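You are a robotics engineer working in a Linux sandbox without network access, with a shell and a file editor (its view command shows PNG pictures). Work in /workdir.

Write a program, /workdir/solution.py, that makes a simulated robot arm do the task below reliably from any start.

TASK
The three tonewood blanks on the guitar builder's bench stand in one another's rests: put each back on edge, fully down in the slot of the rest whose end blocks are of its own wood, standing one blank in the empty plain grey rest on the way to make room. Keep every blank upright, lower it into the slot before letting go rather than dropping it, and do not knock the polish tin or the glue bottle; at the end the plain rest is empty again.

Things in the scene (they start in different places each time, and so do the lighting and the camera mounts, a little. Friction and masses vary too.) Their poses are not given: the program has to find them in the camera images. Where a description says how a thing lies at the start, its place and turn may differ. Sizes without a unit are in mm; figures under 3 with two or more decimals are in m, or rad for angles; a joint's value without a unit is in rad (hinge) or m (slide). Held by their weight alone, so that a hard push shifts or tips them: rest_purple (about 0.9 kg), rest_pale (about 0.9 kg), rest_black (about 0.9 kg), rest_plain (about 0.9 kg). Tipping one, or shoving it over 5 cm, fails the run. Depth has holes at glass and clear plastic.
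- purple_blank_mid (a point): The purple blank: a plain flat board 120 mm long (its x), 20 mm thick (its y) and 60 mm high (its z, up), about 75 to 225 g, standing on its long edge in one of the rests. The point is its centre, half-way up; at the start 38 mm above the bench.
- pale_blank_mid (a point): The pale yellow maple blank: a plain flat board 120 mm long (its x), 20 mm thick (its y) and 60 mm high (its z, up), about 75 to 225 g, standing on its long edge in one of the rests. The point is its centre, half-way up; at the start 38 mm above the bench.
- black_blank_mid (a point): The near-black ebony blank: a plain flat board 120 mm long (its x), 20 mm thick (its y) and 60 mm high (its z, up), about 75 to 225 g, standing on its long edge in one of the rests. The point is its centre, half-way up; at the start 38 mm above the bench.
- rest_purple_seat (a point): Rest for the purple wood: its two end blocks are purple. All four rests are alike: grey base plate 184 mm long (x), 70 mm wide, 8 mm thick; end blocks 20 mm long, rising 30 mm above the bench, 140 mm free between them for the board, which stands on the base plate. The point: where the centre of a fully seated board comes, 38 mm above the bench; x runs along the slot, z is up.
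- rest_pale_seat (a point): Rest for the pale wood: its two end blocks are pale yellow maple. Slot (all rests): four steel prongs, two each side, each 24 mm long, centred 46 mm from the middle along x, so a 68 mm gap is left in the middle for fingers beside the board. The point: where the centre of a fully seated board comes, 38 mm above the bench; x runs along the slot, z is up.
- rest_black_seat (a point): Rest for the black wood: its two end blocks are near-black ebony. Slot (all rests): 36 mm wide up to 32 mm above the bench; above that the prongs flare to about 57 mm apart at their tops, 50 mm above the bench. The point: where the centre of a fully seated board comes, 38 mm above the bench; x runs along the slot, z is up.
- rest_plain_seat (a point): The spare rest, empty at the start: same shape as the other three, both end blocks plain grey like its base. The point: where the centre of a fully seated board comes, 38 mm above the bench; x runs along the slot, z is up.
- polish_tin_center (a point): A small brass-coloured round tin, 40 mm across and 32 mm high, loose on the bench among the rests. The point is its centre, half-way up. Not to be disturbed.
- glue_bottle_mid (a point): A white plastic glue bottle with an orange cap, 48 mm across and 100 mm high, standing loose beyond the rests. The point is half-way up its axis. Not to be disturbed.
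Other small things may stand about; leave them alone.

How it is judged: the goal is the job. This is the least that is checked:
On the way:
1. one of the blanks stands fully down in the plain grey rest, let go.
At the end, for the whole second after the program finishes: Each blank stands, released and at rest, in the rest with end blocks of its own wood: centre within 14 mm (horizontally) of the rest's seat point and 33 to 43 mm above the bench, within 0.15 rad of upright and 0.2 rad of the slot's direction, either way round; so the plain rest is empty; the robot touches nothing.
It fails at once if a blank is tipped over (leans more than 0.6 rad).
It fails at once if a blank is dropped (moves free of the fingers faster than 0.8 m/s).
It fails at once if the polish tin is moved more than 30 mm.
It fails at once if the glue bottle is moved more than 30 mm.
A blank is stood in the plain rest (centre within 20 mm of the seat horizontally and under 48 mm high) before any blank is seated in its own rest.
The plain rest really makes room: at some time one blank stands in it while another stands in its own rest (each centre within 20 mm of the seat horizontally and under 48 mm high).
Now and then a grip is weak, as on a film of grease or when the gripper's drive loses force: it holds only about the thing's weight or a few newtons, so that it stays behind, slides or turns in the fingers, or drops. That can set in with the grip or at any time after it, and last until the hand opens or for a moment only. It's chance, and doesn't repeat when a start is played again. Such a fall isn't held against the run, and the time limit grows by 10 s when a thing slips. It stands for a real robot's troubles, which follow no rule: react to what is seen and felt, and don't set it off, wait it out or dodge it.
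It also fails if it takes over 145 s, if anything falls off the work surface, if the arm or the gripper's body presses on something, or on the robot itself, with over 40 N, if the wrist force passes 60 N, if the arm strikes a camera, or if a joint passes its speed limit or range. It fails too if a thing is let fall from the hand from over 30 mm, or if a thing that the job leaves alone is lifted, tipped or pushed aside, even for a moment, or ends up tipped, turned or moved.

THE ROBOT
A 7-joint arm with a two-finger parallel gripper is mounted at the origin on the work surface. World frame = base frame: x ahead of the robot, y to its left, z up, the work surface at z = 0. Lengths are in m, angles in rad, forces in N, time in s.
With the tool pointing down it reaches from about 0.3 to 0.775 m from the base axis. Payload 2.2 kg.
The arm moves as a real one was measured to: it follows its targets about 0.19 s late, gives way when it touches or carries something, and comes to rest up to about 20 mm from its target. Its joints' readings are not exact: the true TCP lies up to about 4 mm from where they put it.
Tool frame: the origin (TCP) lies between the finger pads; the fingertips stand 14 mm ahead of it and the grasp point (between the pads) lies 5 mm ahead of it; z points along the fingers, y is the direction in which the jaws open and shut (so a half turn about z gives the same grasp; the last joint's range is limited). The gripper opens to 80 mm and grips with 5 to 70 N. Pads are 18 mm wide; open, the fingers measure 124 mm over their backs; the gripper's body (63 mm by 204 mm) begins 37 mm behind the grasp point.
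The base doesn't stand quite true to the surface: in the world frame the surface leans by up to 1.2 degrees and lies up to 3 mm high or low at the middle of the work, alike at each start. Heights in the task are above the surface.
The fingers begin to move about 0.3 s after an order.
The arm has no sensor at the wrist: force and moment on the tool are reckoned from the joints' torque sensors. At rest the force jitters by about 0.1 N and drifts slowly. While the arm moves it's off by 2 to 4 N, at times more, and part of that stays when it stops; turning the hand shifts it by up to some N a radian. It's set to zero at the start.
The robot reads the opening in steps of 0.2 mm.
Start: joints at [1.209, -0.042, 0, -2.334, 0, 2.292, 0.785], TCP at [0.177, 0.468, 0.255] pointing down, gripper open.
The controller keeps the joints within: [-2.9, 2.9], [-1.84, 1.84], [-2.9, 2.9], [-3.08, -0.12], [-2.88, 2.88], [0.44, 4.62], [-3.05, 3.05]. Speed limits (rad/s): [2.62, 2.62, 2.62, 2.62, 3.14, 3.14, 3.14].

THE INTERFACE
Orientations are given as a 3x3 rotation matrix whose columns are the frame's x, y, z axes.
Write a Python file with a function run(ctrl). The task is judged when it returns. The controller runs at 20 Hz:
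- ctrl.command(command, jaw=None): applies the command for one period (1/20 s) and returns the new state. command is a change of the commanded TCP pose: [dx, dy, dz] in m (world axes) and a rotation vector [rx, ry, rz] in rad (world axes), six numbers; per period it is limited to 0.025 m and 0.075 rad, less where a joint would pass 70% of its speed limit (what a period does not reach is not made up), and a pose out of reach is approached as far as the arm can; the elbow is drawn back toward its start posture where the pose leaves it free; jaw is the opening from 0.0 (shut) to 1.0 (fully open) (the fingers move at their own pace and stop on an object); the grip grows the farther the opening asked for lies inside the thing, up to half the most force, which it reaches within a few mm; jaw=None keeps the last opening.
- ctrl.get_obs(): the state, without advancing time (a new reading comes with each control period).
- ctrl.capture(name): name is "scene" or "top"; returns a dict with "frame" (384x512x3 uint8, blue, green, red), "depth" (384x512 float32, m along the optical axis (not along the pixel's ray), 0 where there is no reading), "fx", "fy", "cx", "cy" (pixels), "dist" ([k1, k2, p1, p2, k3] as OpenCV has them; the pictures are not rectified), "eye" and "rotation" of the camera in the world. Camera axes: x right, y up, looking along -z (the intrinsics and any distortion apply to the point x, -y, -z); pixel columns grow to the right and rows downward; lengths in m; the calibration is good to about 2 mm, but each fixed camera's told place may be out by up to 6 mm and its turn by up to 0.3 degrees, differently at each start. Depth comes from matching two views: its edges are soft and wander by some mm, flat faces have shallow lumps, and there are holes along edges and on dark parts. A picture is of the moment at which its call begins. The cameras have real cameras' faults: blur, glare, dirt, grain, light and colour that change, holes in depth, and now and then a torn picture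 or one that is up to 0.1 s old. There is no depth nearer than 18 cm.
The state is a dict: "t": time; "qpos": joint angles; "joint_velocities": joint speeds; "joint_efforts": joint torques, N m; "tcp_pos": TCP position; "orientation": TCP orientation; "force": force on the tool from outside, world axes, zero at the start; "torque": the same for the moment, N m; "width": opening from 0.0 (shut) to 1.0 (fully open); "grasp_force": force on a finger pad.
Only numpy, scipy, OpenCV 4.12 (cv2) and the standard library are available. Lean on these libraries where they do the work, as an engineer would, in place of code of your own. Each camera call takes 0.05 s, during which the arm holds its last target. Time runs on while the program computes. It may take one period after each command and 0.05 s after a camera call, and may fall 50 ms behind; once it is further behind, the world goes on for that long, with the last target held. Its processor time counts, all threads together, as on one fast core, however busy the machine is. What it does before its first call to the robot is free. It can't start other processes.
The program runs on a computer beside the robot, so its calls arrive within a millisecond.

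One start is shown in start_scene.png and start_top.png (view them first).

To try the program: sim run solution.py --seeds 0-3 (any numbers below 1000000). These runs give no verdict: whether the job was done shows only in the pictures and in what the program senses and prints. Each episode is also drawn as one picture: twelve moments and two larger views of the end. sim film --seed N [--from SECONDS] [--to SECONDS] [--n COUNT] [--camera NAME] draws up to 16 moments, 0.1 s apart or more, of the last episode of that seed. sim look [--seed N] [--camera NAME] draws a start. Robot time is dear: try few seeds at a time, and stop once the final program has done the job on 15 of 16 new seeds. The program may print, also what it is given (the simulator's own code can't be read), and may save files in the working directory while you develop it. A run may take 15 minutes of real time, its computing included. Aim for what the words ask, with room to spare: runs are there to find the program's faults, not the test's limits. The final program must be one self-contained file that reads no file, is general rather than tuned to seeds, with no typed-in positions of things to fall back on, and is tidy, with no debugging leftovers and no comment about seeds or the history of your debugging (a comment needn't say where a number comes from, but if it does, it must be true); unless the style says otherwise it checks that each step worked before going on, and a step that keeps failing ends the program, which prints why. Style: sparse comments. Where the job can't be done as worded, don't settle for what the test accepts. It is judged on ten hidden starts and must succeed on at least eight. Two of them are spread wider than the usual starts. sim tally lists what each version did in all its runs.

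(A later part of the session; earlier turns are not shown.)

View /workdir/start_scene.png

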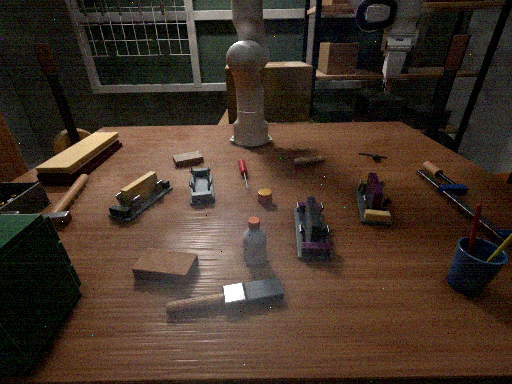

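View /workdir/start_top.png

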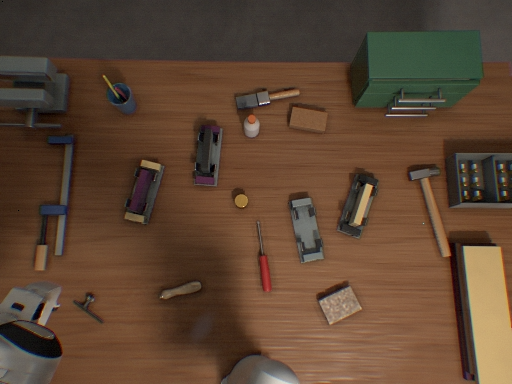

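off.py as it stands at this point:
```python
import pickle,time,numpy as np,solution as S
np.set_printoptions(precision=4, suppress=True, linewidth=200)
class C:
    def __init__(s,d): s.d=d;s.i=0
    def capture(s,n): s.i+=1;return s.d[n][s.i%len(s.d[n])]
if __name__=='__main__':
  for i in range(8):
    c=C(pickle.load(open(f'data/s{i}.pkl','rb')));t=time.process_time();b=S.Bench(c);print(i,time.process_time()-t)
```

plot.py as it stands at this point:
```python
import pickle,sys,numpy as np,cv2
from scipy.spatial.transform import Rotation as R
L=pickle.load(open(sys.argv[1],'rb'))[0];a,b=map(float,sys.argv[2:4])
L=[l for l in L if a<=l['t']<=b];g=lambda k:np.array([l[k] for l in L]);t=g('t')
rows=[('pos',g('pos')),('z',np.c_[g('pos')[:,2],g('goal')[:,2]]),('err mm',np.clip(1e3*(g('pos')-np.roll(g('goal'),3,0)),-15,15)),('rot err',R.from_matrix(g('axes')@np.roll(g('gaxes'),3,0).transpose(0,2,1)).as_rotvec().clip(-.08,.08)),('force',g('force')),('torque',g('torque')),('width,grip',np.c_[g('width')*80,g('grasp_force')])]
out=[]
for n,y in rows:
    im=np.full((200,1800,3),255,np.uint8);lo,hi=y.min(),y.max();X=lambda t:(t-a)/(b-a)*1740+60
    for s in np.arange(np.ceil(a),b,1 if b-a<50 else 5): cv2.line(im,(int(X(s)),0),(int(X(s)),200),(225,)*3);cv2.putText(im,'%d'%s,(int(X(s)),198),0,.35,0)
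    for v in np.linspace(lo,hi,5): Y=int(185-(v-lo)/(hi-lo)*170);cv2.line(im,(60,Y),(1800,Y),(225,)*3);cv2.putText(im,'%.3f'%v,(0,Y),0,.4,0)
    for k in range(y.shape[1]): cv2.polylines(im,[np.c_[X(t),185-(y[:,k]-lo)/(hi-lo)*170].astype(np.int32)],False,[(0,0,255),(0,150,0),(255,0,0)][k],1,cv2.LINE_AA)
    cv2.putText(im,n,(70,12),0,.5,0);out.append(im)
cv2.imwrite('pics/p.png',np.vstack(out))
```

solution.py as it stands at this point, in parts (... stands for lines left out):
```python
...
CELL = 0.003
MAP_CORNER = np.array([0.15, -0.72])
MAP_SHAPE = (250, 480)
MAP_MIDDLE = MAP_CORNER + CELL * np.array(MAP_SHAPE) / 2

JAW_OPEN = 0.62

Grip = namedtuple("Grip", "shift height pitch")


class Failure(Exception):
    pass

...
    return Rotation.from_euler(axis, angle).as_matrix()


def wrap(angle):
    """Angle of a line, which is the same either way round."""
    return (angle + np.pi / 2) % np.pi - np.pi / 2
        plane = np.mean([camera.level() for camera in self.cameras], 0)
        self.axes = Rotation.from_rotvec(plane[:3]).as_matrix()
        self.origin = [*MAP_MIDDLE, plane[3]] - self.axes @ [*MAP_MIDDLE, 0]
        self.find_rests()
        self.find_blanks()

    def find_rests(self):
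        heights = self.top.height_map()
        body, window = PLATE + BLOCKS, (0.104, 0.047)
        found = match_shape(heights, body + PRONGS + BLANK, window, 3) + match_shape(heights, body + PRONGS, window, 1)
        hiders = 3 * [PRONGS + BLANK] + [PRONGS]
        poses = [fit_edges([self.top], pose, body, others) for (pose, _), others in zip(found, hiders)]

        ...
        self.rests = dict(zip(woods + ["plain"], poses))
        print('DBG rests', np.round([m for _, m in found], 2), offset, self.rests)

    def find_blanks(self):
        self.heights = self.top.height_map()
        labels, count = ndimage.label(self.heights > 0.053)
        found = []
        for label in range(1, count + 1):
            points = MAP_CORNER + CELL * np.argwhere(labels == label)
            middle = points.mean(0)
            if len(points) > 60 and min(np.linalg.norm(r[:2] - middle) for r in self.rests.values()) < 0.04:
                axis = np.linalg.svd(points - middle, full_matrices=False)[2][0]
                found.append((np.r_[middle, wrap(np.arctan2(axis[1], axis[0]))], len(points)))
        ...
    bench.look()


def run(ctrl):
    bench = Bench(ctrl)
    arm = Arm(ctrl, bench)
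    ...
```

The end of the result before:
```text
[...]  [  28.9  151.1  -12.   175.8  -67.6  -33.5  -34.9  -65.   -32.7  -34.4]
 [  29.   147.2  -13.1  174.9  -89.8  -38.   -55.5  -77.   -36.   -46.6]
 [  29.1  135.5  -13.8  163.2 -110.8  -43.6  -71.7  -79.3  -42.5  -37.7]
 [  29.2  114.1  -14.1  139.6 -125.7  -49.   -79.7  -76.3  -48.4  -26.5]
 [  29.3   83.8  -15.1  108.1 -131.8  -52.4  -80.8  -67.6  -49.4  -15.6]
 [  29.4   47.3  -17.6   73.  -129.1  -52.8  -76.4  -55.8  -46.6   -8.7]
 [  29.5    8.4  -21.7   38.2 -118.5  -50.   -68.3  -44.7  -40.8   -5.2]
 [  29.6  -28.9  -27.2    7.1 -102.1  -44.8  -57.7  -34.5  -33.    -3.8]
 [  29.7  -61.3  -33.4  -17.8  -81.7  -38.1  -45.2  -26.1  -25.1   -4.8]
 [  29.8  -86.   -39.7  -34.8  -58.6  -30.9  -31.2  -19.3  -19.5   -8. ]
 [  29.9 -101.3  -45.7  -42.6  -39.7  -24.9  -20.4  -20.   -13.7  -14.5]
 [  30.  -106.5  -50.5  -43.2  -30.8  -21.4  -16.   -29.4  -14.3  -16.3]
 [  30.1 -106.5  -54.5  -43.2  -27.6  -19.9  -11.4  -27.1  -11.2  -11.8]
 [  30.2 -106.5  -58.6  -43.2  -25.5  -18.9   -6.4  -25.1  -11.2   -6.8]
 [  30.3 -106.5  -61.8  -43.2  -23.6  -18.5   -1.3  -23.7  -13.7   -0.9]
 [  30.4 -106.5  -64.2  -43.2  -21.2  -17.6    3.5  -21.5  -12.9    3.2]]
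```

```bash
cd /workdir; python3 - <<'E'
s=open('solution.py').read()
a=s.index("JAW_OPEN = ");b=s.index("class Failure")
s=s[:a]+'''SEATED_TOP = 0.068
JAW_OPEN = 0.68
HOVER = 0.13
TRIES = 4

Blank = namedtuple("Blank", "pose top")
# The grasp point's place along the blank and below its top, and the hand's lean along it.
Grip = namedtuple("Grip", "shift depth pitch")
GRIPS = [Grip(0, 0.023, 0)] + [Grip(s * shift, depth, s * pitch)
                               for shift, depth, pitch in ((0.01, 0.023, 0), (0.01, 0.018, 0.25), (0.018, 0.01, 0.45))
                               for s in (-1, 1)]


'''+s[b:]
s=s.replace('''        self.find_rests()
        self.find_blanks()

    def find_rests(self):
        heights = self.top.height_map()
''','''        self.heights = self.top.height_map()
        self.find_rests(self.heights)
        self.clutter = ndimage.binary_dilation(self.heights > 0.03, iterations=2) & ~self.near_rests(0.025)
        self.find_blanks()

    def find_rests(self, heights):
''')
s=s.replace('''        hiders = 3 *''','''        if max(misfit for _, misfit in found) > 0.9:
            raise Failure("cannot find three full rests and an empty one")
        hiders = 3 *''')
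s=s.replace('''MAP_MIDDLE = MAP_CORNER + CELL * np.array(MAP_SHAPE) / 2
''','''MAP_MIDDLE = MAP_CORNER + CELL * np.array(MAP_SHAPE) / 2
MAP_PLACES = MAP_CORNER + CELL * np.dstack(np.indices(MAP_SHAPE))
''')
s=s[:s.index("    def find_blanks")]+'''    def surface(self):
        return np.dstack([MAP_PLACES, self.heights])

    def near_rests(self, margin):
        half = np.array(PLATE[0][1][:2]) + margin
        surface = self.surface()
        return np.any([(abs(to_local(pose, surface)[..., :2]) < half).all(-1) for pose in self.rests.values()], 0)

    def ridges(self):
        """Everything in the height map that is shaped like a blank on edge, largest first."""
        tall = self.heights > np.where(self.near_rests(0.005), 0.053, 0.045)
        labels, _ = ndimage.label(ndimage.binary_opening(tall & ~self.clutter))
        surface = self.surface()
        found = []
        for cells in sorted(ndimage.value_indices(labels, ignore_value=0).values(), key=lambda c: -len(c[0])):
            points = surface[cells]
            if len(points) < 70 or np.percentile(points[:, 2], 95) > 0.115:
                continue
            spread, axes = np.linalg.eigh(np.cov(points[:, :2].T))
            width, length = np.sqrt(12 * spread)
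            if width < 0.045 and 0.08 < length < 0.16:
                pose = np.r_[points[:, :2].mean(0), wrap(np.arctan2(axes[1, 1], axes[0, 1]))]
                found.append(Blank(pose, np.percentile(points[:, 2], 75)))
        return found

    def find_blanks(self):
        ridges = self.ridges()[:3]
        if len(ridges) < 3:
            raise Failure(f"only {len(ridges)} of the three blanks can be seen standing on edge")
        blanks = []
        for pose, top in ridges:
            level = SEATED_TOP if self.rest_at(pose) else 0.06
            print('DBG ridge', round(top, 4), end=' ')
            top = level if top < level + 0.007 else top
            board = [((0, 0, top - 0.03), BLANK[0][1])]
            others = PLATE + BLOCKS + PRONGS if self.rest_at(pose) else []
            blanks.append(Blank(fit_edges(self.cameras, pose, board, others), top))
        top_faces = [from_local(pose, grid((0.045, 0.004, 0), 5) + top * UP) for pose, top in blanks]
        self.blanks = dict(zip(name_woods(self.cameras, top_faces), blanks))
        print('DBG', [(w, self.rest_at(p), np.round(1e3 * np.r_[to_local(r, p)[:2], p[2] - r[2]], 1).tolist()) for w, (p, _) in sorted(self.blanks.items()) for r in [self.rests.get(self.rest_at(p), np.zeros(3))]])

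    def look(self):
        for count in (5, 15):
            for camera in self.cameras:
                camera.shoot(count)
            self.heights = self.top.height_map()
            if len(self.ridges()) >= 3:
                break
        self.find_blanks()
        taken = [self.rest_at(blank.pose) for blank in self.blanks.values()]
        for name, pose in self.rests.items():
            others = PRONGS + BLANK if name in taken else PRONGS
            self.rests[name] = fit_edges(self.cameras, pose, PLATE + BLOCKS, others)
            if np.linalg.norm((self.rests[name] - pose) * [1, 1, .08]) > .002: print('DBG rest moved', name, self.rests[name] - pose)

    def rest_at(self, pose):
        return next((name for name, rest in self.rests.items() if np.linalg.norm((rest - pose)[:2]) < 0.04), None)

    def is_seated(self, wood, rest):
        pose, top = self.blanks[wood]
        error = pose - self.rests[rest]
        across = to_local(self.rests[rest], [*pose[:2], 0])[1]
        return (top == SEATED_TOP and np.linalg.norm(error[:2]) < 0.011 and abs(across) < 0.009
                and abs(wrap(error[2])) < 0.14)

    def hand_clearance(self, pos, axes):
        """Distance from the gripper's body to the nearest thing standing about."""
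        local = (self.surface()[self.clutter] - pos) @ axes + 0.137 * UP
        return np.linalg.norm((abs(local) - [0.032, 0.102, 0.1]).clip(0), axis=1).min(initial=1.0)

    def tallest_between(self, start, end):
        """Height of the tallest thing under a blank carried from one pose to another."""
        points = self.surface()[self.heights > 0.05]
        under = [(abs(to_local(pose, points)[:, :2]) < [0.09, 0.035]).all(1) for pose in np.linspace(start, end, 40)]
        own = (abs(to_local(start, points)[:, :2]) < [0.08, 0.035]).all(1)
        return points[np.any(under, 0) & ~own, 2].max(initial=0.05)


# ---------------------------------------------------------------- moving

class Arm:
    """Moves the grasp point in the bench frame, with PI feedback against the joints' friction."""

    def __init__(self, ctrl, bench):
        self.ctrl, self.bench = ctrl, bench
        self.jaw = None
        self.pushes = deque(maxlen=12)
        self.read(ctrl.get_obs())
        self.goal, self.goal_axes = self.pos, self.axes
        self.past = deque([(self.pos, self.axes)] * 9, 9)
        self.error = np.zeros(6)

    def read(self, state):
        to_bench = self.bench.axes.T
        self.axes = to_bench @ state["orientation"]
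        self.pos = to_bench @ (state["tcp_pos"] - self.bench.origin) + 0.005 * self.axes[:, 2]
        self.pushes.append(state["force"][2])
        self.width = 0.08 * state["width"]
        self.holding = 0.014 < self.width < 0.028
        self.firm = self.holding and state["grasp_force"] > 15

    def step(self, pos, axes, trim=1.0):
        # The arm runs late, so it is compared with where it was sent a moment ago.
        due = np.average([p for p, _ in self.past], 0, [1, 2, 3, 4, 5, 4, 3, 2, 1])
        error = np.r_[due - self.pos, turn_between(self.axes, self.past[4][1])]
        change = np.r_[pos - self.goal, turn_between(self.goal_axes, axes)]
        change += trim * (0.16 * error + 0.6 * (error - self.error))
        self.goal, self.goal_axes, self.error = pos, axes, error
        self.past.append((pos, axes))
        self.read(self.ctrl.command((change.reshape(2, 3) @ self.bench.axes.T).ravel(), self.jaw))

    def move(self, pos, axes, speed, stop=lambda: False):
        """Go along a line, bent around the base where it would pass close to it."""
        start, start_axes = self.goal, self.goal_axes
        spin = turn_between(start_axes, axes)
        distance = np.linalg.norm(pos - start)
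        seconds = max(1.5 * distance / speed, np.sqrt(6 * distance / 1.0), 1.5 * np.linalg.norm(spin) / 0.9)
        nearest = min(0.37, np.hypot(*start[:2]), np.hypot(*pos[:2]))
        for s in np.linspace(0, 1, int(seconds / DT) + 2)[1:]:
            s = s * s * (3 - 2 * s)
            point = start + s * (pos - start)
            point[:2] *= max(1, nearest / np.hypot(*point[:2]))
            self.step(point, Rotation.from_rotvec(s * spin).as_matrix() @ start_axes)
            if stop():
                return

    def rise_to(self, height, stop=lambda: False):
        self.move(at_height(self.goal, max(height, self.goal[2])), self.goal_axes, 0.12, stop)

    def hold(self, seconds, trim=1.0, stop=lambda: False):
        for _ in range(round(seconds / DT)):
            self.step(self.goal, self.goal_axes, trim)
            if stop():
                return

    def settle(self, tolerance):
        self.hold(0.3)
        self.hold(1.5, stop=lambda: np.linalg.norm(self.goal - self.pos) < tolerance)

    def lower(self, floor, force_limit):
        """Go down to a height, or until pushed back harder than force_limit(height); True on contact."""
        unloaded = np.median(self.pushes)
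        while self.pos[2] > floor + 0.004 and self.goal[2] > floor - 0.035:
            speed = np.interp(self.pos[2] - floor, [0.015, 0.06], [0.025, 0.06])
            self.step(self.goal - speed * DT * UP, self.goal_axes, np.array([1, 1, 0, 1, 1, 1]))
            if min(self.pushes[-1], self.pushes[-2]) - unloaded > force_limit(self.pos[2]):
                return True
        return False

    def forget_lag(self):
        """Take the present height as the goal, leaving the command as it is."""
        self.goal = at_height(self.goal, self.pos[2])
        self.past.extend([(self.goal, self.goal_axes)] * len(self.past))
        self.error[2] = 0

    def close(self):
        self.jaw = 0.0
        self.hold(1.3, 0, lambda: self.firm)
        self.hold(0.15, 0)
        self.forget_lag()

    def open(self):
        self.jaw = JAW_OPEN
        self.hold(2.0, 0, lambda: self.width > 0.05)
        self.forget_lag()
        if self.width <= 0.05:
            raise Failure("the gripper does not open")


# ---------------------------------------------------------------- the job

def hand_pose(blank, grip):
    axes = turn("z", blank.pose[2]) @ turn("y", grip.pitch) @ turn("x", np.pi)
    return from_local(blank.pose, [grip.shift, 0, blank.top - grip.depth]), axes


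def choose_grip(bench, start, end):
    """The plainest grip that keeps the gripper's body well clear at both ends of the move."""
    return max(GRIPS, key=lambda grip: min(0.02, *(bench.hand_clearance(*hand_pose(b, grip)) for b in (start, end))))


def has_slid(arm, camera, grip):
    """Whether the blank is seen to have sunk or turned in the fingers."""
    camera.shoot(3)
    axes = arm.axes @ turn("x", np.pi) @ turn("y", -grip.pitch)
    pose = np.r_[arm.pos[:2], np.arctan2(axes[1, 0], axes[0, 0])]
    height = arm.pos[2]
    board = [((-grip.shift, 0, height + grip.depth - 0.03), BLANK[0][1])]
    hand = [((0, 0, height + 0.087), (0.032, 0.102, 0.05)), ((0, 0, height + 0.015), (0.011, 0.028, 0.024))]
    edges, seen = visible_edges(camera, pose, board, hand)
    edges = edges - height * UP

    def points_at(change):
        aside, up, pitch = change
        return (edges @ turn("y", pitch).T + [0, aside, up]) @ axes.T + arm.pos

    changes = np.array(list(itertools.product(np.linspace(-0.01, 0.01, 11), np.linspace(-0.03, 0.006, 19),
                                              np.linspace(-0.3, 0.3, 13))))
    scores = edge_scores(camera, points_at, seen, changes)
    moved = abs(changes[:, 1]) + 0.06 * abs(changes[:, 2]) > 0.0075
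    print('DBG inhand', changes[scores.argmax()], round(scores[moved].max() / scores[~moved].max(), 3))
    return scores[moved].max() > 1.1 * scores[~moved].max()


def set_down(arm, place, grip):
    """Lower the held blank until it stands, and let go."""
    pos, axes = hand_pose(place, grip)
    arm.move(at_height(pos, arm.goal[2]), axes, 0.3, lambda: not arm.holding)
    if arm.holding:
        arm.settle(0.005)
    if arm.holding:
        # Above the seat it takes a firmer push, which gets a blank past the flares or levels a turned one.
        c = arm.lower(pos[2] - 0.011, lambda height: 4 if height < pos[2] + 0.005 or not arm.holding else 10)
        print('DBG down', arm.ctrl.get_obs()['t'], c, (arm.pos - pos) @ axes * [1e3, -1e3, -1e3])
        arm.step(arm.goal + 0.005 * UP, axes, 0)
    if not arm.holding:
        print("The blank slipped out of the fingers.")
    arm.open()


def transfer(arm, bench, wood, rest):
    start, end = bench.blanks[wood], Blank(bench.rests[rest], SEATED_TOP)
    grip = choose_grip(bench, start, end)
    print('DBG move', wood, rest, grip, [round(bench.hand_clearance(*hand_pose(b, grip)), 3) for b in (start, end)])
    carry_top = bench.tallest_between(start.pose, end.pose) + 0.03 + 0.06
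    pos, axes = hand_pose(start, grip)
    arm.jaw = JAW_OPEN
    arm.move(at_height(pos, max(HOVER, start.top + 0.05)), axes, 0.45)
    arm.settle(0.006)
    if arm.lower(pos[2], lambda height: 7):
        print(f"The hand met something on its way down to the {wood} blank.")
        return

    arm.close()
    shift, _, height = to_local(start.pose, arm.pos)
    print('DBG grip', arm.ctrl.get_obs()['t'], (arm.pos - pos) @ axes * [1e3, -1e3, -1e3], arm.width)
    grip = Grip(shift, start.top - height, grip.pitch)
    if not arm.firm:
        print(f"No firm grip on the {wood} blank.")
        arm.open()
        return

    arm.rise_to(carry_top - grip.depth, lambda: not arm.firm)
    if arm.firm:
        arm.hold(0.25)
    if not arm.firm or has_slid(arm, bench.side, grip):
        print(f"The grip on the {wood} blank is weak; it stays where it was.")
        end = start
    set_down(arm, end, grip)


def stand_back(arm):
    """Take the arm out of the top camera's view of the rests."""
    arm.rise_to(HOVER)
    arm.move(np.array([0.22, np.copysign(0.33, arm.goal[1]), 0.23]), turn("x", np.pi), 0.45)
    arm.hold(0.2)


def seat(arm, bench, wood, rest):
    for _ in range(TRIES):
        if bench.is_seated(wood, rest):
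            return
        if any(bench.rest_at(blank.pose) == rest for other, blank in bench.blanks.items() if other != wood):
            raise Failure(f"the {rest} rest is not free for the {wood} blank")
        transfer(arm, bench, wood, rest)
        stand_back(arm)
        bench.look()
    if not bench.is_seated(wood, rest):
        raise Failure(f"the {wood} blank is not seated in the {rest} rest after {TRIES} tries")


def plan(bench):
    """The moves (wood, rest); the plain rest takes the blank for which that is the least detour."""
    tenant = {bench.rest_at(blank.pose): wood for wood, blank in bench.blanks.items()}
    if any(tenant.get(wood, wood) == wood for wood in WOODS):
        raise Failure(f"the blanks do not stand in one another's rests: {tenant}")

    def detour(wood):
        start, spare, home = bench.blanks[wood].pose[:2], bench.rests["plain"][:2], bench.rests[wood][:2]
        return np.linalg.norm(start - spare) + np.linalg.norm(spare - home) - np.linalg.norm(start - home)

    first = min(WOODS, key=detour)
    second, third = bench.rest_at(bench.blanks[first].pose), tenant[first]
    return [(first, "plain"), (second, second), (third, third), (first, first)]


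def run(ctrl):
    try:
        bench = Bench(ctrl)
        arm = Arm(ctrl, bench)
        for wood, rest in plan(bench):
            seat(arm, bench, wood, rest)
        for wood in WOODS:
            seat(arm, bench, wood, wood)
        print("All three blanks stand in their own rests.")
    except Failure as reason:
        print(f"Stopped: {reason}.")
'''
s=s.replace('''def wrap(angle)''','''def turn_between(start, end):
    return Rotation.from_matrix(end @ start.T).as_rotvec()


def at_height(pos, height):
    return np.r_[pos[:2], height]


def wrap(angle)''')
open('solution.py','w').write(s)
w=open('wrap.txt').read()
w=w.replace("r = s.c.capture(n); s.shots.append((len(s.log), n, r)); return r","return s.c.capture(n)")
w=w.replace("def run(ctrl):","""_shoot = Camera.shoot
def _sh(c, n):
    _shoot(c, n); c.ctrl.shots.append(dict(i=len(c.ctrl.log), name=c.name, image=c.image.astype(np.uint8), depth=c.depth, eye=c.eye.copy(), axes=c.axes))
Camera.shoot = _sh
def run(ctrl):""").replace("s.shots[0][2]['eye']","s.shots[0]['eye']")
w+="""        print('weak', [(l['t'], round(l['grasp_force'], 1), round(l['width'] * 80, 1)) for l in s.log if l['jaw'] == 0 and l['width'] < .26 and l['grasp_force'] < 30][:12])
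"""
open('wrap.txt','w').write(w)
E
python3 off.py | cut -c1-220; cat solution.py wrap.txt > dev.py; time sim run dev.py --seeds 5-7
```

```text
DBG rests [0.18 0.28 0.29 0.27] [-0.0067 -0.0029] {'purple': array([ 0.5026,  0.0251, -0.3913]), 'black': array([ 0.4606, -0.3467, -0.3888]), 'pale': array([0.6166, 0.2001, 0.1745]), 'plain': array([ 0.4691, -0.1952, -0.
DBG ridge 0.0663 DBG ridge 0.065 DBG ridge 0.0653 DBG [('black', 'purple', [7.9, 0.8, 15.2]), ('pale', 'black', [2.7, 0.8, -4.4]), ('purple', 'pale', [-3.8, -0.3, -13.3])]
0 2.6490199379999995
DBG rests [0.18 0.18 0.28 0.47] [ 0.009  -0.0096] {'pale': array([ 0.5845, -0.0603, -0.07  ]), 'black': array([0.5995, 0.2022, 0.0225]), 'purple': array([0.5465, 0.3869, 0.3616]), 'plain': array([ 0.5653, -0.3701, -0.029
DBG ridge 0.0651 DBG ridge 0.0642 DBG ridge 0.0635 DBG [('black', 'purple', [1.5, -1.6, -10.3]), ('pale', 'black', [1.9, 0.9, 17.6]), ('purple', 'pale', [-3.9, -0.2, -6.0])]
1 2.6358280659999997
DBG rests [0.14 0.15 0.23 0.36] [-0.0079  0.0014] {'pale': array([ 0.4716, -0.0533, -0.3541]), 'purple': array([ 0.5021,  0.1152, -0.3291]), 'black': array([ 0.4146, -0.2303, -0.2718]), 'plain': array([0.4626, 0.2832, 0.
DBG ridge 0.0656 DBG ridge 0.0663 DBG ridge 0.0646 DBG [('black', 'purple', [0.7, -0.1, -1.1]), ('pale', 'black', [5.5, -0.4, 8.9]), ('purple', 'pale', [-1.0, 0.5, 0.4])]
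2 2.5582570340000004
DBG rests [0.14 0.17 0.21 0.28] [-0.0015  0.0032] {'pale': array([ 0.4743, -0.0844, -0.2718]), 'purple': array([0.581 , 0.0571, 0.0773]), 'black': array([ 0.4228, -0.2534,  0.015 ]), 'plain': array([0.4455, 0.3311, 0.369
DBG ridge 0.0653 DBG ridge 0.0643 DBG ridge 0.0641 DBG [('black', 'purple', [1.7, 0.4, 4.1]), ('pale', 'black', [0.6, -0.1, -3.9]), ('purple', 'pale', [0.6, -0.5, 13.2])]
3 2.659336808000001
DBG rests [0.21 0.31 0.39 0.3 ] [0.0032 0.0014] {'pale': array([ 0.6264, -0.2233, -0.2618]), 'black': array([ 0.4696, -0.3398, -0.02  ]), 'purple': array([ 0.6461,  0.2902, -0.3391]), 'plain': array([ 0.5271,  0.1102, -0
DBG ridge 0.0651 DBG ridge 0.0663 DBG ridge 0.0658 DBG [('black', 'purple', [3.3, -0.4, 4.0]), ('pale', 'black', [2.3, -0.0, -5.1]), ('purple', 'pale', [-4.1, 0.4, 6.6])]
4 2.611095961
DBG rests [0.16 0.3  0.44 0.33] [ 0.0036 -0.0021] {'pale': array([ 0.5941,  0.0104, -0.3616]), 'purple': array([ 0.6091, -0.2821, -0.167 ]), 'black': array([ 0.5081,  0.4339, -0.2145]), 'plain': array([ 0.4828, -0.1611, 
DBG ridge 0.0651 DBG ridge 0.066 DBG ridge 0.0648 DBG [('black', 'purple', [-4.1, 0.1, -17.2]), ('pale', 'black', [2.4, 0.0, 6.7]), ('purple', 'pale', [1.7, -1.5, -0.1])]
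5 2.5630491410000005
DBG rests [0.21 0.22 0.35 0.32] [0.0054 0.0011] {'purple': array([ 0.6709, -0.0329, -0.0898]), 'pale': array([ 0.4657,  0.1661, -0.1345]), 'black': array([ 0.4864, -0.3649,  0.2868]), 'plain': array([0.6012, 0.3376, 0.22
DBG ridge 0.066 DBG ridge 0.0658 DBG ridge 0.0649 DBG [('black', 'purple', [-6.0, 1.0, 1.1]), ('pale', 'black', [-5.8, -0.2, -2.8]), ('purple', 'pale', [2.6, -1.0, -11.6])]
6 2.7201764310000023
DBG rests [0.17 0.25 0.37 0.34] [-0.0054  0.0025] {'purple': array([ 0.6241, -0.0627, -0.2193]), 'pale': array([0.5948, 0.1978, 0.2618]), 'black': array([ 0.4873,  0.3143, -0.1745]), 'plain': array([ 0.5193, -0.3932,  0.
DBG ridge 0.0658 DBG ridge 0.0643 DBG ridge 0.0629 DBG [('black', 'purple', [2.1, 1.0, 16.6]), ('pale', 'black', [5.1, -0.6, -5.0]), ('purple', 'pale', [1.4, 1.5, -25.3])]
7 2.6616649400000014
seed 5: ran (77.42 s, 2.57 s of it while the program computed)
  peaks (forces smoothed over 0.04 s; joint_speed as a share of its limit): {'wrist_N': 8.34, 'joint_speed': 0.52}
  printed:
    DBG rests [0.16 0.3  0.43 0.33] [ 0.0025 -0.0025] {'pale': array([ 0.594 ,  0.0105, -0.3616]), 'purple': array([ 0.6092, -0.2822, -0.167 ]), 'black': array([ 0.5082,  0.4333, -0.2195]), 'plain': array([ 0.4822, -0.1612,  0.2768])}
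    DBG ridge 0.065 DBG ridge 0.0662 DBG ridge 0.0644 DBG [('black', 'purple', [-5.0, -0.1, -6.0]), ('pale', 'black', [6.8, 0.1, 17.2]), ('purple', 'pale', [1.6, -1.5, 1.0])]
    DBG move black plain Grip(shift=0, depth=0.023, pitch=0) [np.float64(0.096), np.float64(0.06)]
    DBG grip 8.7 [ 0.6155 -0.468  -1.4817] 0.019766459627329196
    DBG inhand [0.002 0.002 0.   ] 0.927
    DBG down 13.55 True [ 0.8451 -0.9455 -0.9553]
    DBG ridge 0.0654 DBG ridge 0.0674 DBG ridge 0.0649 DBG [('black', 'plain', [0.4, -0.2, -10.0]), ('pale', 'black', [6.1, 0.4, 14.7]), ('purple', 'pale', [1.3, -1.1, -4.0])]
    DBG move purple purple Grip(shift=0, depth=0.023, pitch=0) [np.float64(0.047), np.float64(0.098)]
    DBG grip 22.8667 [ 0.7353  0.5815 -1.7664] 0.019766459627329196
    DBG inhand [0.002 0.006 0.1  ] 1.002
    DBG down 28.6167 True [ 0.7891  0.0112 -0.24  ]
    DBG ridge 0.0647 DBG ridge 0.0666 DBG ridge 0.0656 DBG [('black', 'plain', [0.4, -0.3, 0.8]), ('pale', 'black', [7.2, -0.2, 12.8]), ('purple', 'purple', [2.8, 1.0, 28.8])]
    DBG move pale pale Grip(shift=0, depth=0.023, pitch=0) [np.float64(0.159), np.float64(0.046)]
    DBG grip 39.225 [ 0.488   0.595  -0.9873] 0.01959751552795031
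    DBG inhand [-0.004  0.002  0.   ] 0.946
    DBG down 44.875 True [ 0.8295  0.1417 -0.5191]
    DBG ridge 0.0673 DBG ridge 0.0657 DBG ridge 0.0652 DBG [('black', 'plain', [1.1, -0.2, -2.1]), ('pale', 'pale', [-1.2, -1.2, 17.4]), ('purple', 'purple', [2.7, 1.4, 30.8])]
    DBG move black black Grip(shift=0, depth=0.023, pitch=0) [np.float64(0.06), np.float64(0.164)]
    DBG grip 54.6417 [ 0.405  -1.1007 -1.5591] 0.019766459627329196
    The grip on the black blank is weak; it stays where it was.
    DBG down 55.7417 False [-0.8368 -0.2577 -8.2602]
    DBG ridge 0.0672 DBG ridge 0.0651 DBG ridge 0.0641 DBG [('black', 'plain', [0.6, 4.9, -54.5]), ('pale', 'pale', [-2.0, -1.1, 18.9]), ('purple', 'purple', [2.3, 0.9, 30.1])]
    DBG move black black Grip(shift=0, depth=0.023, pitch=0) [np.float64(0.057), np.float64(0.162)]
    DBG grip 64.7833 [ 0.5111 -0.8376 -1.3912] 0.019766459627329196
    DBG inhand [ 0.002 -0.008 -0.1  ] 1.005
    DBG down 71.9333 True [0.8498 0.947  1.1718]
    DBG ridge 0.0647 DBG ridge 0.0651 DBG ridge 0.0635 DBG [('black', 'black', [1.3, -1.4, 24.7]), ('pale', 'pale', [-3.9, -1.4, 15.9]), ('purple', 'purple', [2.4, 1.0, 29.9])]
    All three blanks stand in their own rests.
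    data/r_27992_88439.pkl
    weak [(54.6917, 11.1, 19.8), (54.7417, 6.0, 19.8), (54.7917, 5.6, 19.8), (54.8417, 5.6, 19.8), (54.8917, 5.6, 19.8), (54.9417, 5.6, 19.8), (54.9917, 5.6, 19.8), (55.0417, 5.6, 19.8), (55.0917, 5.6, 19.8), (55.1417, 5.6, 19.8), (55.1917, 5.6, 19.8), (55.2417, 5.6, 19.8)]
seed 6: ran (67.24 s, 2.34 s of it while the program computed)
  peaks (forces smoothed over 0.04 s; joint_speed as a share of its limit): {'wrist_N': 7.8, 'joint_speed': 0.6}
  printed:
    DBG rests [0.2  0.21 0.34 0.34] [0.0054 0.0011] {'purple': array([ 0.6697, -0.0329, -0.0898]), 'pale': array([ 0.4657,  0.1661, -0.1395]), 'black': array([ 0.4849, -0.3654,  0.2868]), 'plain': array([0.6017, 0.3381, 0.2245])}
    DBG ridge 0.066 DBG ridge 0.0654 DBG ridge 0.0653 DBG [('black', 'purple', [-5.0, 1.0, 1.7]), ('pale', 'black', [-4.3, -0.3, 1.7]), ('purple', 'pale', [2.9, -0.6, -11.9])]
    DBG move purple plain Grip(shift=0, depth=0.023, pitch=0) [np.float64(0.066), np.float64(0.142)]
    DBG grip 7.85 [ 0.5882  0.74   -2.4634] 0.01959751552795031
    DBG inhand [ 0.    -0.002  0.   ] 0.99
    DBG down 12.55 True [ 1.1035 -0.1716  1.0148]
    DBG ridge 0.0668 DBG ridge 0.0666 DBG ridge 0.0656 DBG [('black', 'purple', [-3.6, 1.4, 0.1]), ('pale', 'black', [-4.2, -0.3, -2.3]), ('purple', 'plain', [0.2, -1.4, 8.1])]
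    DBG move pale pale Grip(shift=0, depth=0.023, pitch=0) [np.float64(0.067), np.float64(0.067)]
    DBG grip 22.95 [-0.3967 -1.2407 -1.6138] 0.019766459627329196
    DBG inhand [ 0.004 -0.006 -0.2  ] 1.017
    DBG down 29.2 True [1.0629 0.7643 0.5305]
    DBG ridge 0.0664 DBG ridge 0.0658 DBG ridge 0.065 DBG [('black', 'purple', [-5.8, 0.8, -1.0]), ('pale', 'pale', [-1.3, -2.0, 1.9]), ('purple', 'plain', [1.5, -2.9, -16.7])]
    DBG move black black Grip(shift=-0.01, depth=0.018, pitch=-0.25) [np.float64(0.032), np.float64(0.084)]
    DBG grip 38.4583 [ 0.4542 -0.0141 -2.0248] 0.019766459627329196
    DBG inhand [0. 0. 0.] 0.952
    DBG down 44.4083 True [ 0.9247 -0.9122 -1.1477]
    DBG ridge 0.0657 DBG ridge 0.0659 DBG ridge 0.0661 DBG [('black', 'black', [4.7, 1.8, -16.6]), ('pale', 'pale', [-1.3, -1.9, 5.0]), ('purple', 'plain', [1.1, -2.1, -7.8])]
    DBG move purple purple Grip(shift=-0.01, depth=0.018, pitch=-0.25) [np.float64(0.162), np.float64(0.027)]
    DBG grip 54.35 [ 0.1001  0.6073 -1.657 ] 0.019766459627329196
    DBG inhand [-0.002  0.     0.   ] 0.827
    DBG down 61.35 True [ 0.9867 -0.0986 -1.258 ]
    DBG ridge 0.066 DBG ridge 0.066 DBG ridge 0.0657 DBG [('black', 'black', [4.7, 2.0, -17.3]), ('pale', 'pale', [-1.5, -1.9, -0.2]), ('purple', 'purple', [1.8, -0.0, 41.2])]
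    All three blanks stand in their own rests.
    data/r_30705_88420.pkl
    weak []
seed 7: ran (66.97 s, 2.22 s of it while the program computed)
  peaks (forces smoothed over 0.04 s; joint_speed as a share of its limit): {'wrist_N': 6.85, 'joint_speed': 0.48}
  printed:
    DBG rests [0.17 0.25 0.38 0.34] [-0.0054  0.0025] {'purple': array([ 0.6246, -0.0627, -0.2168]), 'pale': array([0.5948, 0.1978, 0.2618]), 'black': array([ 0.4876,  0.3145, -0.1795]), 'plain': array([ 0.5193, -0.3932,  0.0473])}
    DBG ridge 0.0651 DBG ridge 0.0645 DBG ridge 0.0622 DBG [('black', 'purple', [1.3, 0.7, 11.7]), ('pale', 'black', [4.8, -0.6, -7.7]), ('purple', 'pale', [1.6, 1.7, -27.6])]
    DBG move black plain Grip(shift=0, depth=0.023, pitch=0) [np.float64(0.051), np.float64(0.07)]
    DBG grip 8.05 [ 0.8974 -0.2429 -2.2377] 0.019766459627329196
    DBG inhand [0.002 0.004 0.05 ] 0.985
    DBG down 13.6 True [ 0.5203 -0.6812  0.3068]
    DBG ridge 0.0659 DBG ridge 0.0657 DBG ridge 0.0646 DBG [('black', 'plain', [-0.5, 0.1, 6.1]), ('pale', 'black', [4.7, -0.9, -2.4]), ('purple', 'pale', [1.8, 1.8, -32.5])]
    DBG move purple purple Grip(shift=0, depth=0.023, pitch=0) [np.float64(0.061), np.float64(0.052)]
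    DBG grip 23.4583 [ 0.5481 -0.0658 -1.9263] 0.01959751552795031
    DBG inhand [0.002 0.002 0.   ] 0.885
    DBG down 28.3583 True [ 1.0678  0.4865 -0.0104]
    DBG ridge 0.0658 DBG ridge 0.0658 DBG ridge 0.0627 DBG [('black', 'plain', [-0.8, 0.4, 10.8]), ('pale', 'black', [4.7, -0.7, -5.6]), ('purple', 'purple', [1.3, 0.7, 16.0])]
    DBG move pale pale Grip(shift=0, depth=0.023, pitch=0) [np.float64(0.172), np.float64(0.057)]
    DBG grip 38.5333 [ 1.0013  0.4107 -1.7852] 0.01959751552795031
    DBG inhand [0. 0. 0.] 0.974
    DBG down 43.2333 True [ 1.0557 -0.1558  0.067 ]
    DBG ridge 0.0659 DBG ridge 0.0643 DBG ridge 0.0637 DBG [('black', 'plain', [-0.7, 0.1, 11.1]), ('pale', 'pale', [1.4, 2.6, 3.6]), ('purple', 'purple', [1.9, 0.8, 12.4])]
    DBG move black black Grip(shift=0, depth=0.023, pitch=0) [np.float64(0.071), np.float64(0.174)]
    DBG grip 53.7083 [ 0.0643 -0.8188 -1.6204] 0.019766459627329196
    DBG inhand [0.002 0.002 0.   ] 0.86
    DBG down 61.5083 True [ 0.9162  1.0178 -0.4544]
    DBG ridge 0.0656 DBG ridge 0.0646 DBG ridge 0.0625 DBG [('black', 'black', [1.0, 0.7, -14.3]), ('pale', 'pale', [1.8, 2.4, 7.2]), ('purple', 'purple', [2.5, 0.7, 11.4])]
    All three blanks stand in their own rests.
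    data/r_26687_88421.pkl
    weak []
seed 5 drawn, picture: /workdir/pics/film_12_5.png
seed 6 drawn, picture: /workdir/pics/film_12_6.png
seed 7 drawn, picture: /workdir/pics/film_12_7.png
3 run

real	1m28.017s
user	0m0.031s
sys	0m0.000s
```

View /workdir/pics/film_12_6.png

```bash
cd /workdir; python3 plot.py data/r_27992_88439.pkl 35 75; python3 - <<'E'
import pickle,glob,numpy as np,cv2
rows=[]
for f in sorted(glob.glob('data/r_*')):
    L,S=pickle.load(open(f,'rb'));r=[]
    for a,s in zip(S,S[1:]):
        if s['name']=='scene' and a['name']=='scene':
            p=(L[s['i']-1]['pos']-s['eye'])@s['axes'];uv=p[:2]/p[2]*269.37+[255.5,191.5]
            r.append(cv2.resize(cv2.getRectSubPix(s['image'],(110,110),tuple(uv)),None,fx=4,fy=4,interpolation=cv2.INTER_CUBIC))
    rows.append(np.hstack(r[:4]))
cv2.imwrite('pics/a.png',np.vstack(rows))
E
```

View /workdir/pics/p.png

View /workdir/pics/a.png

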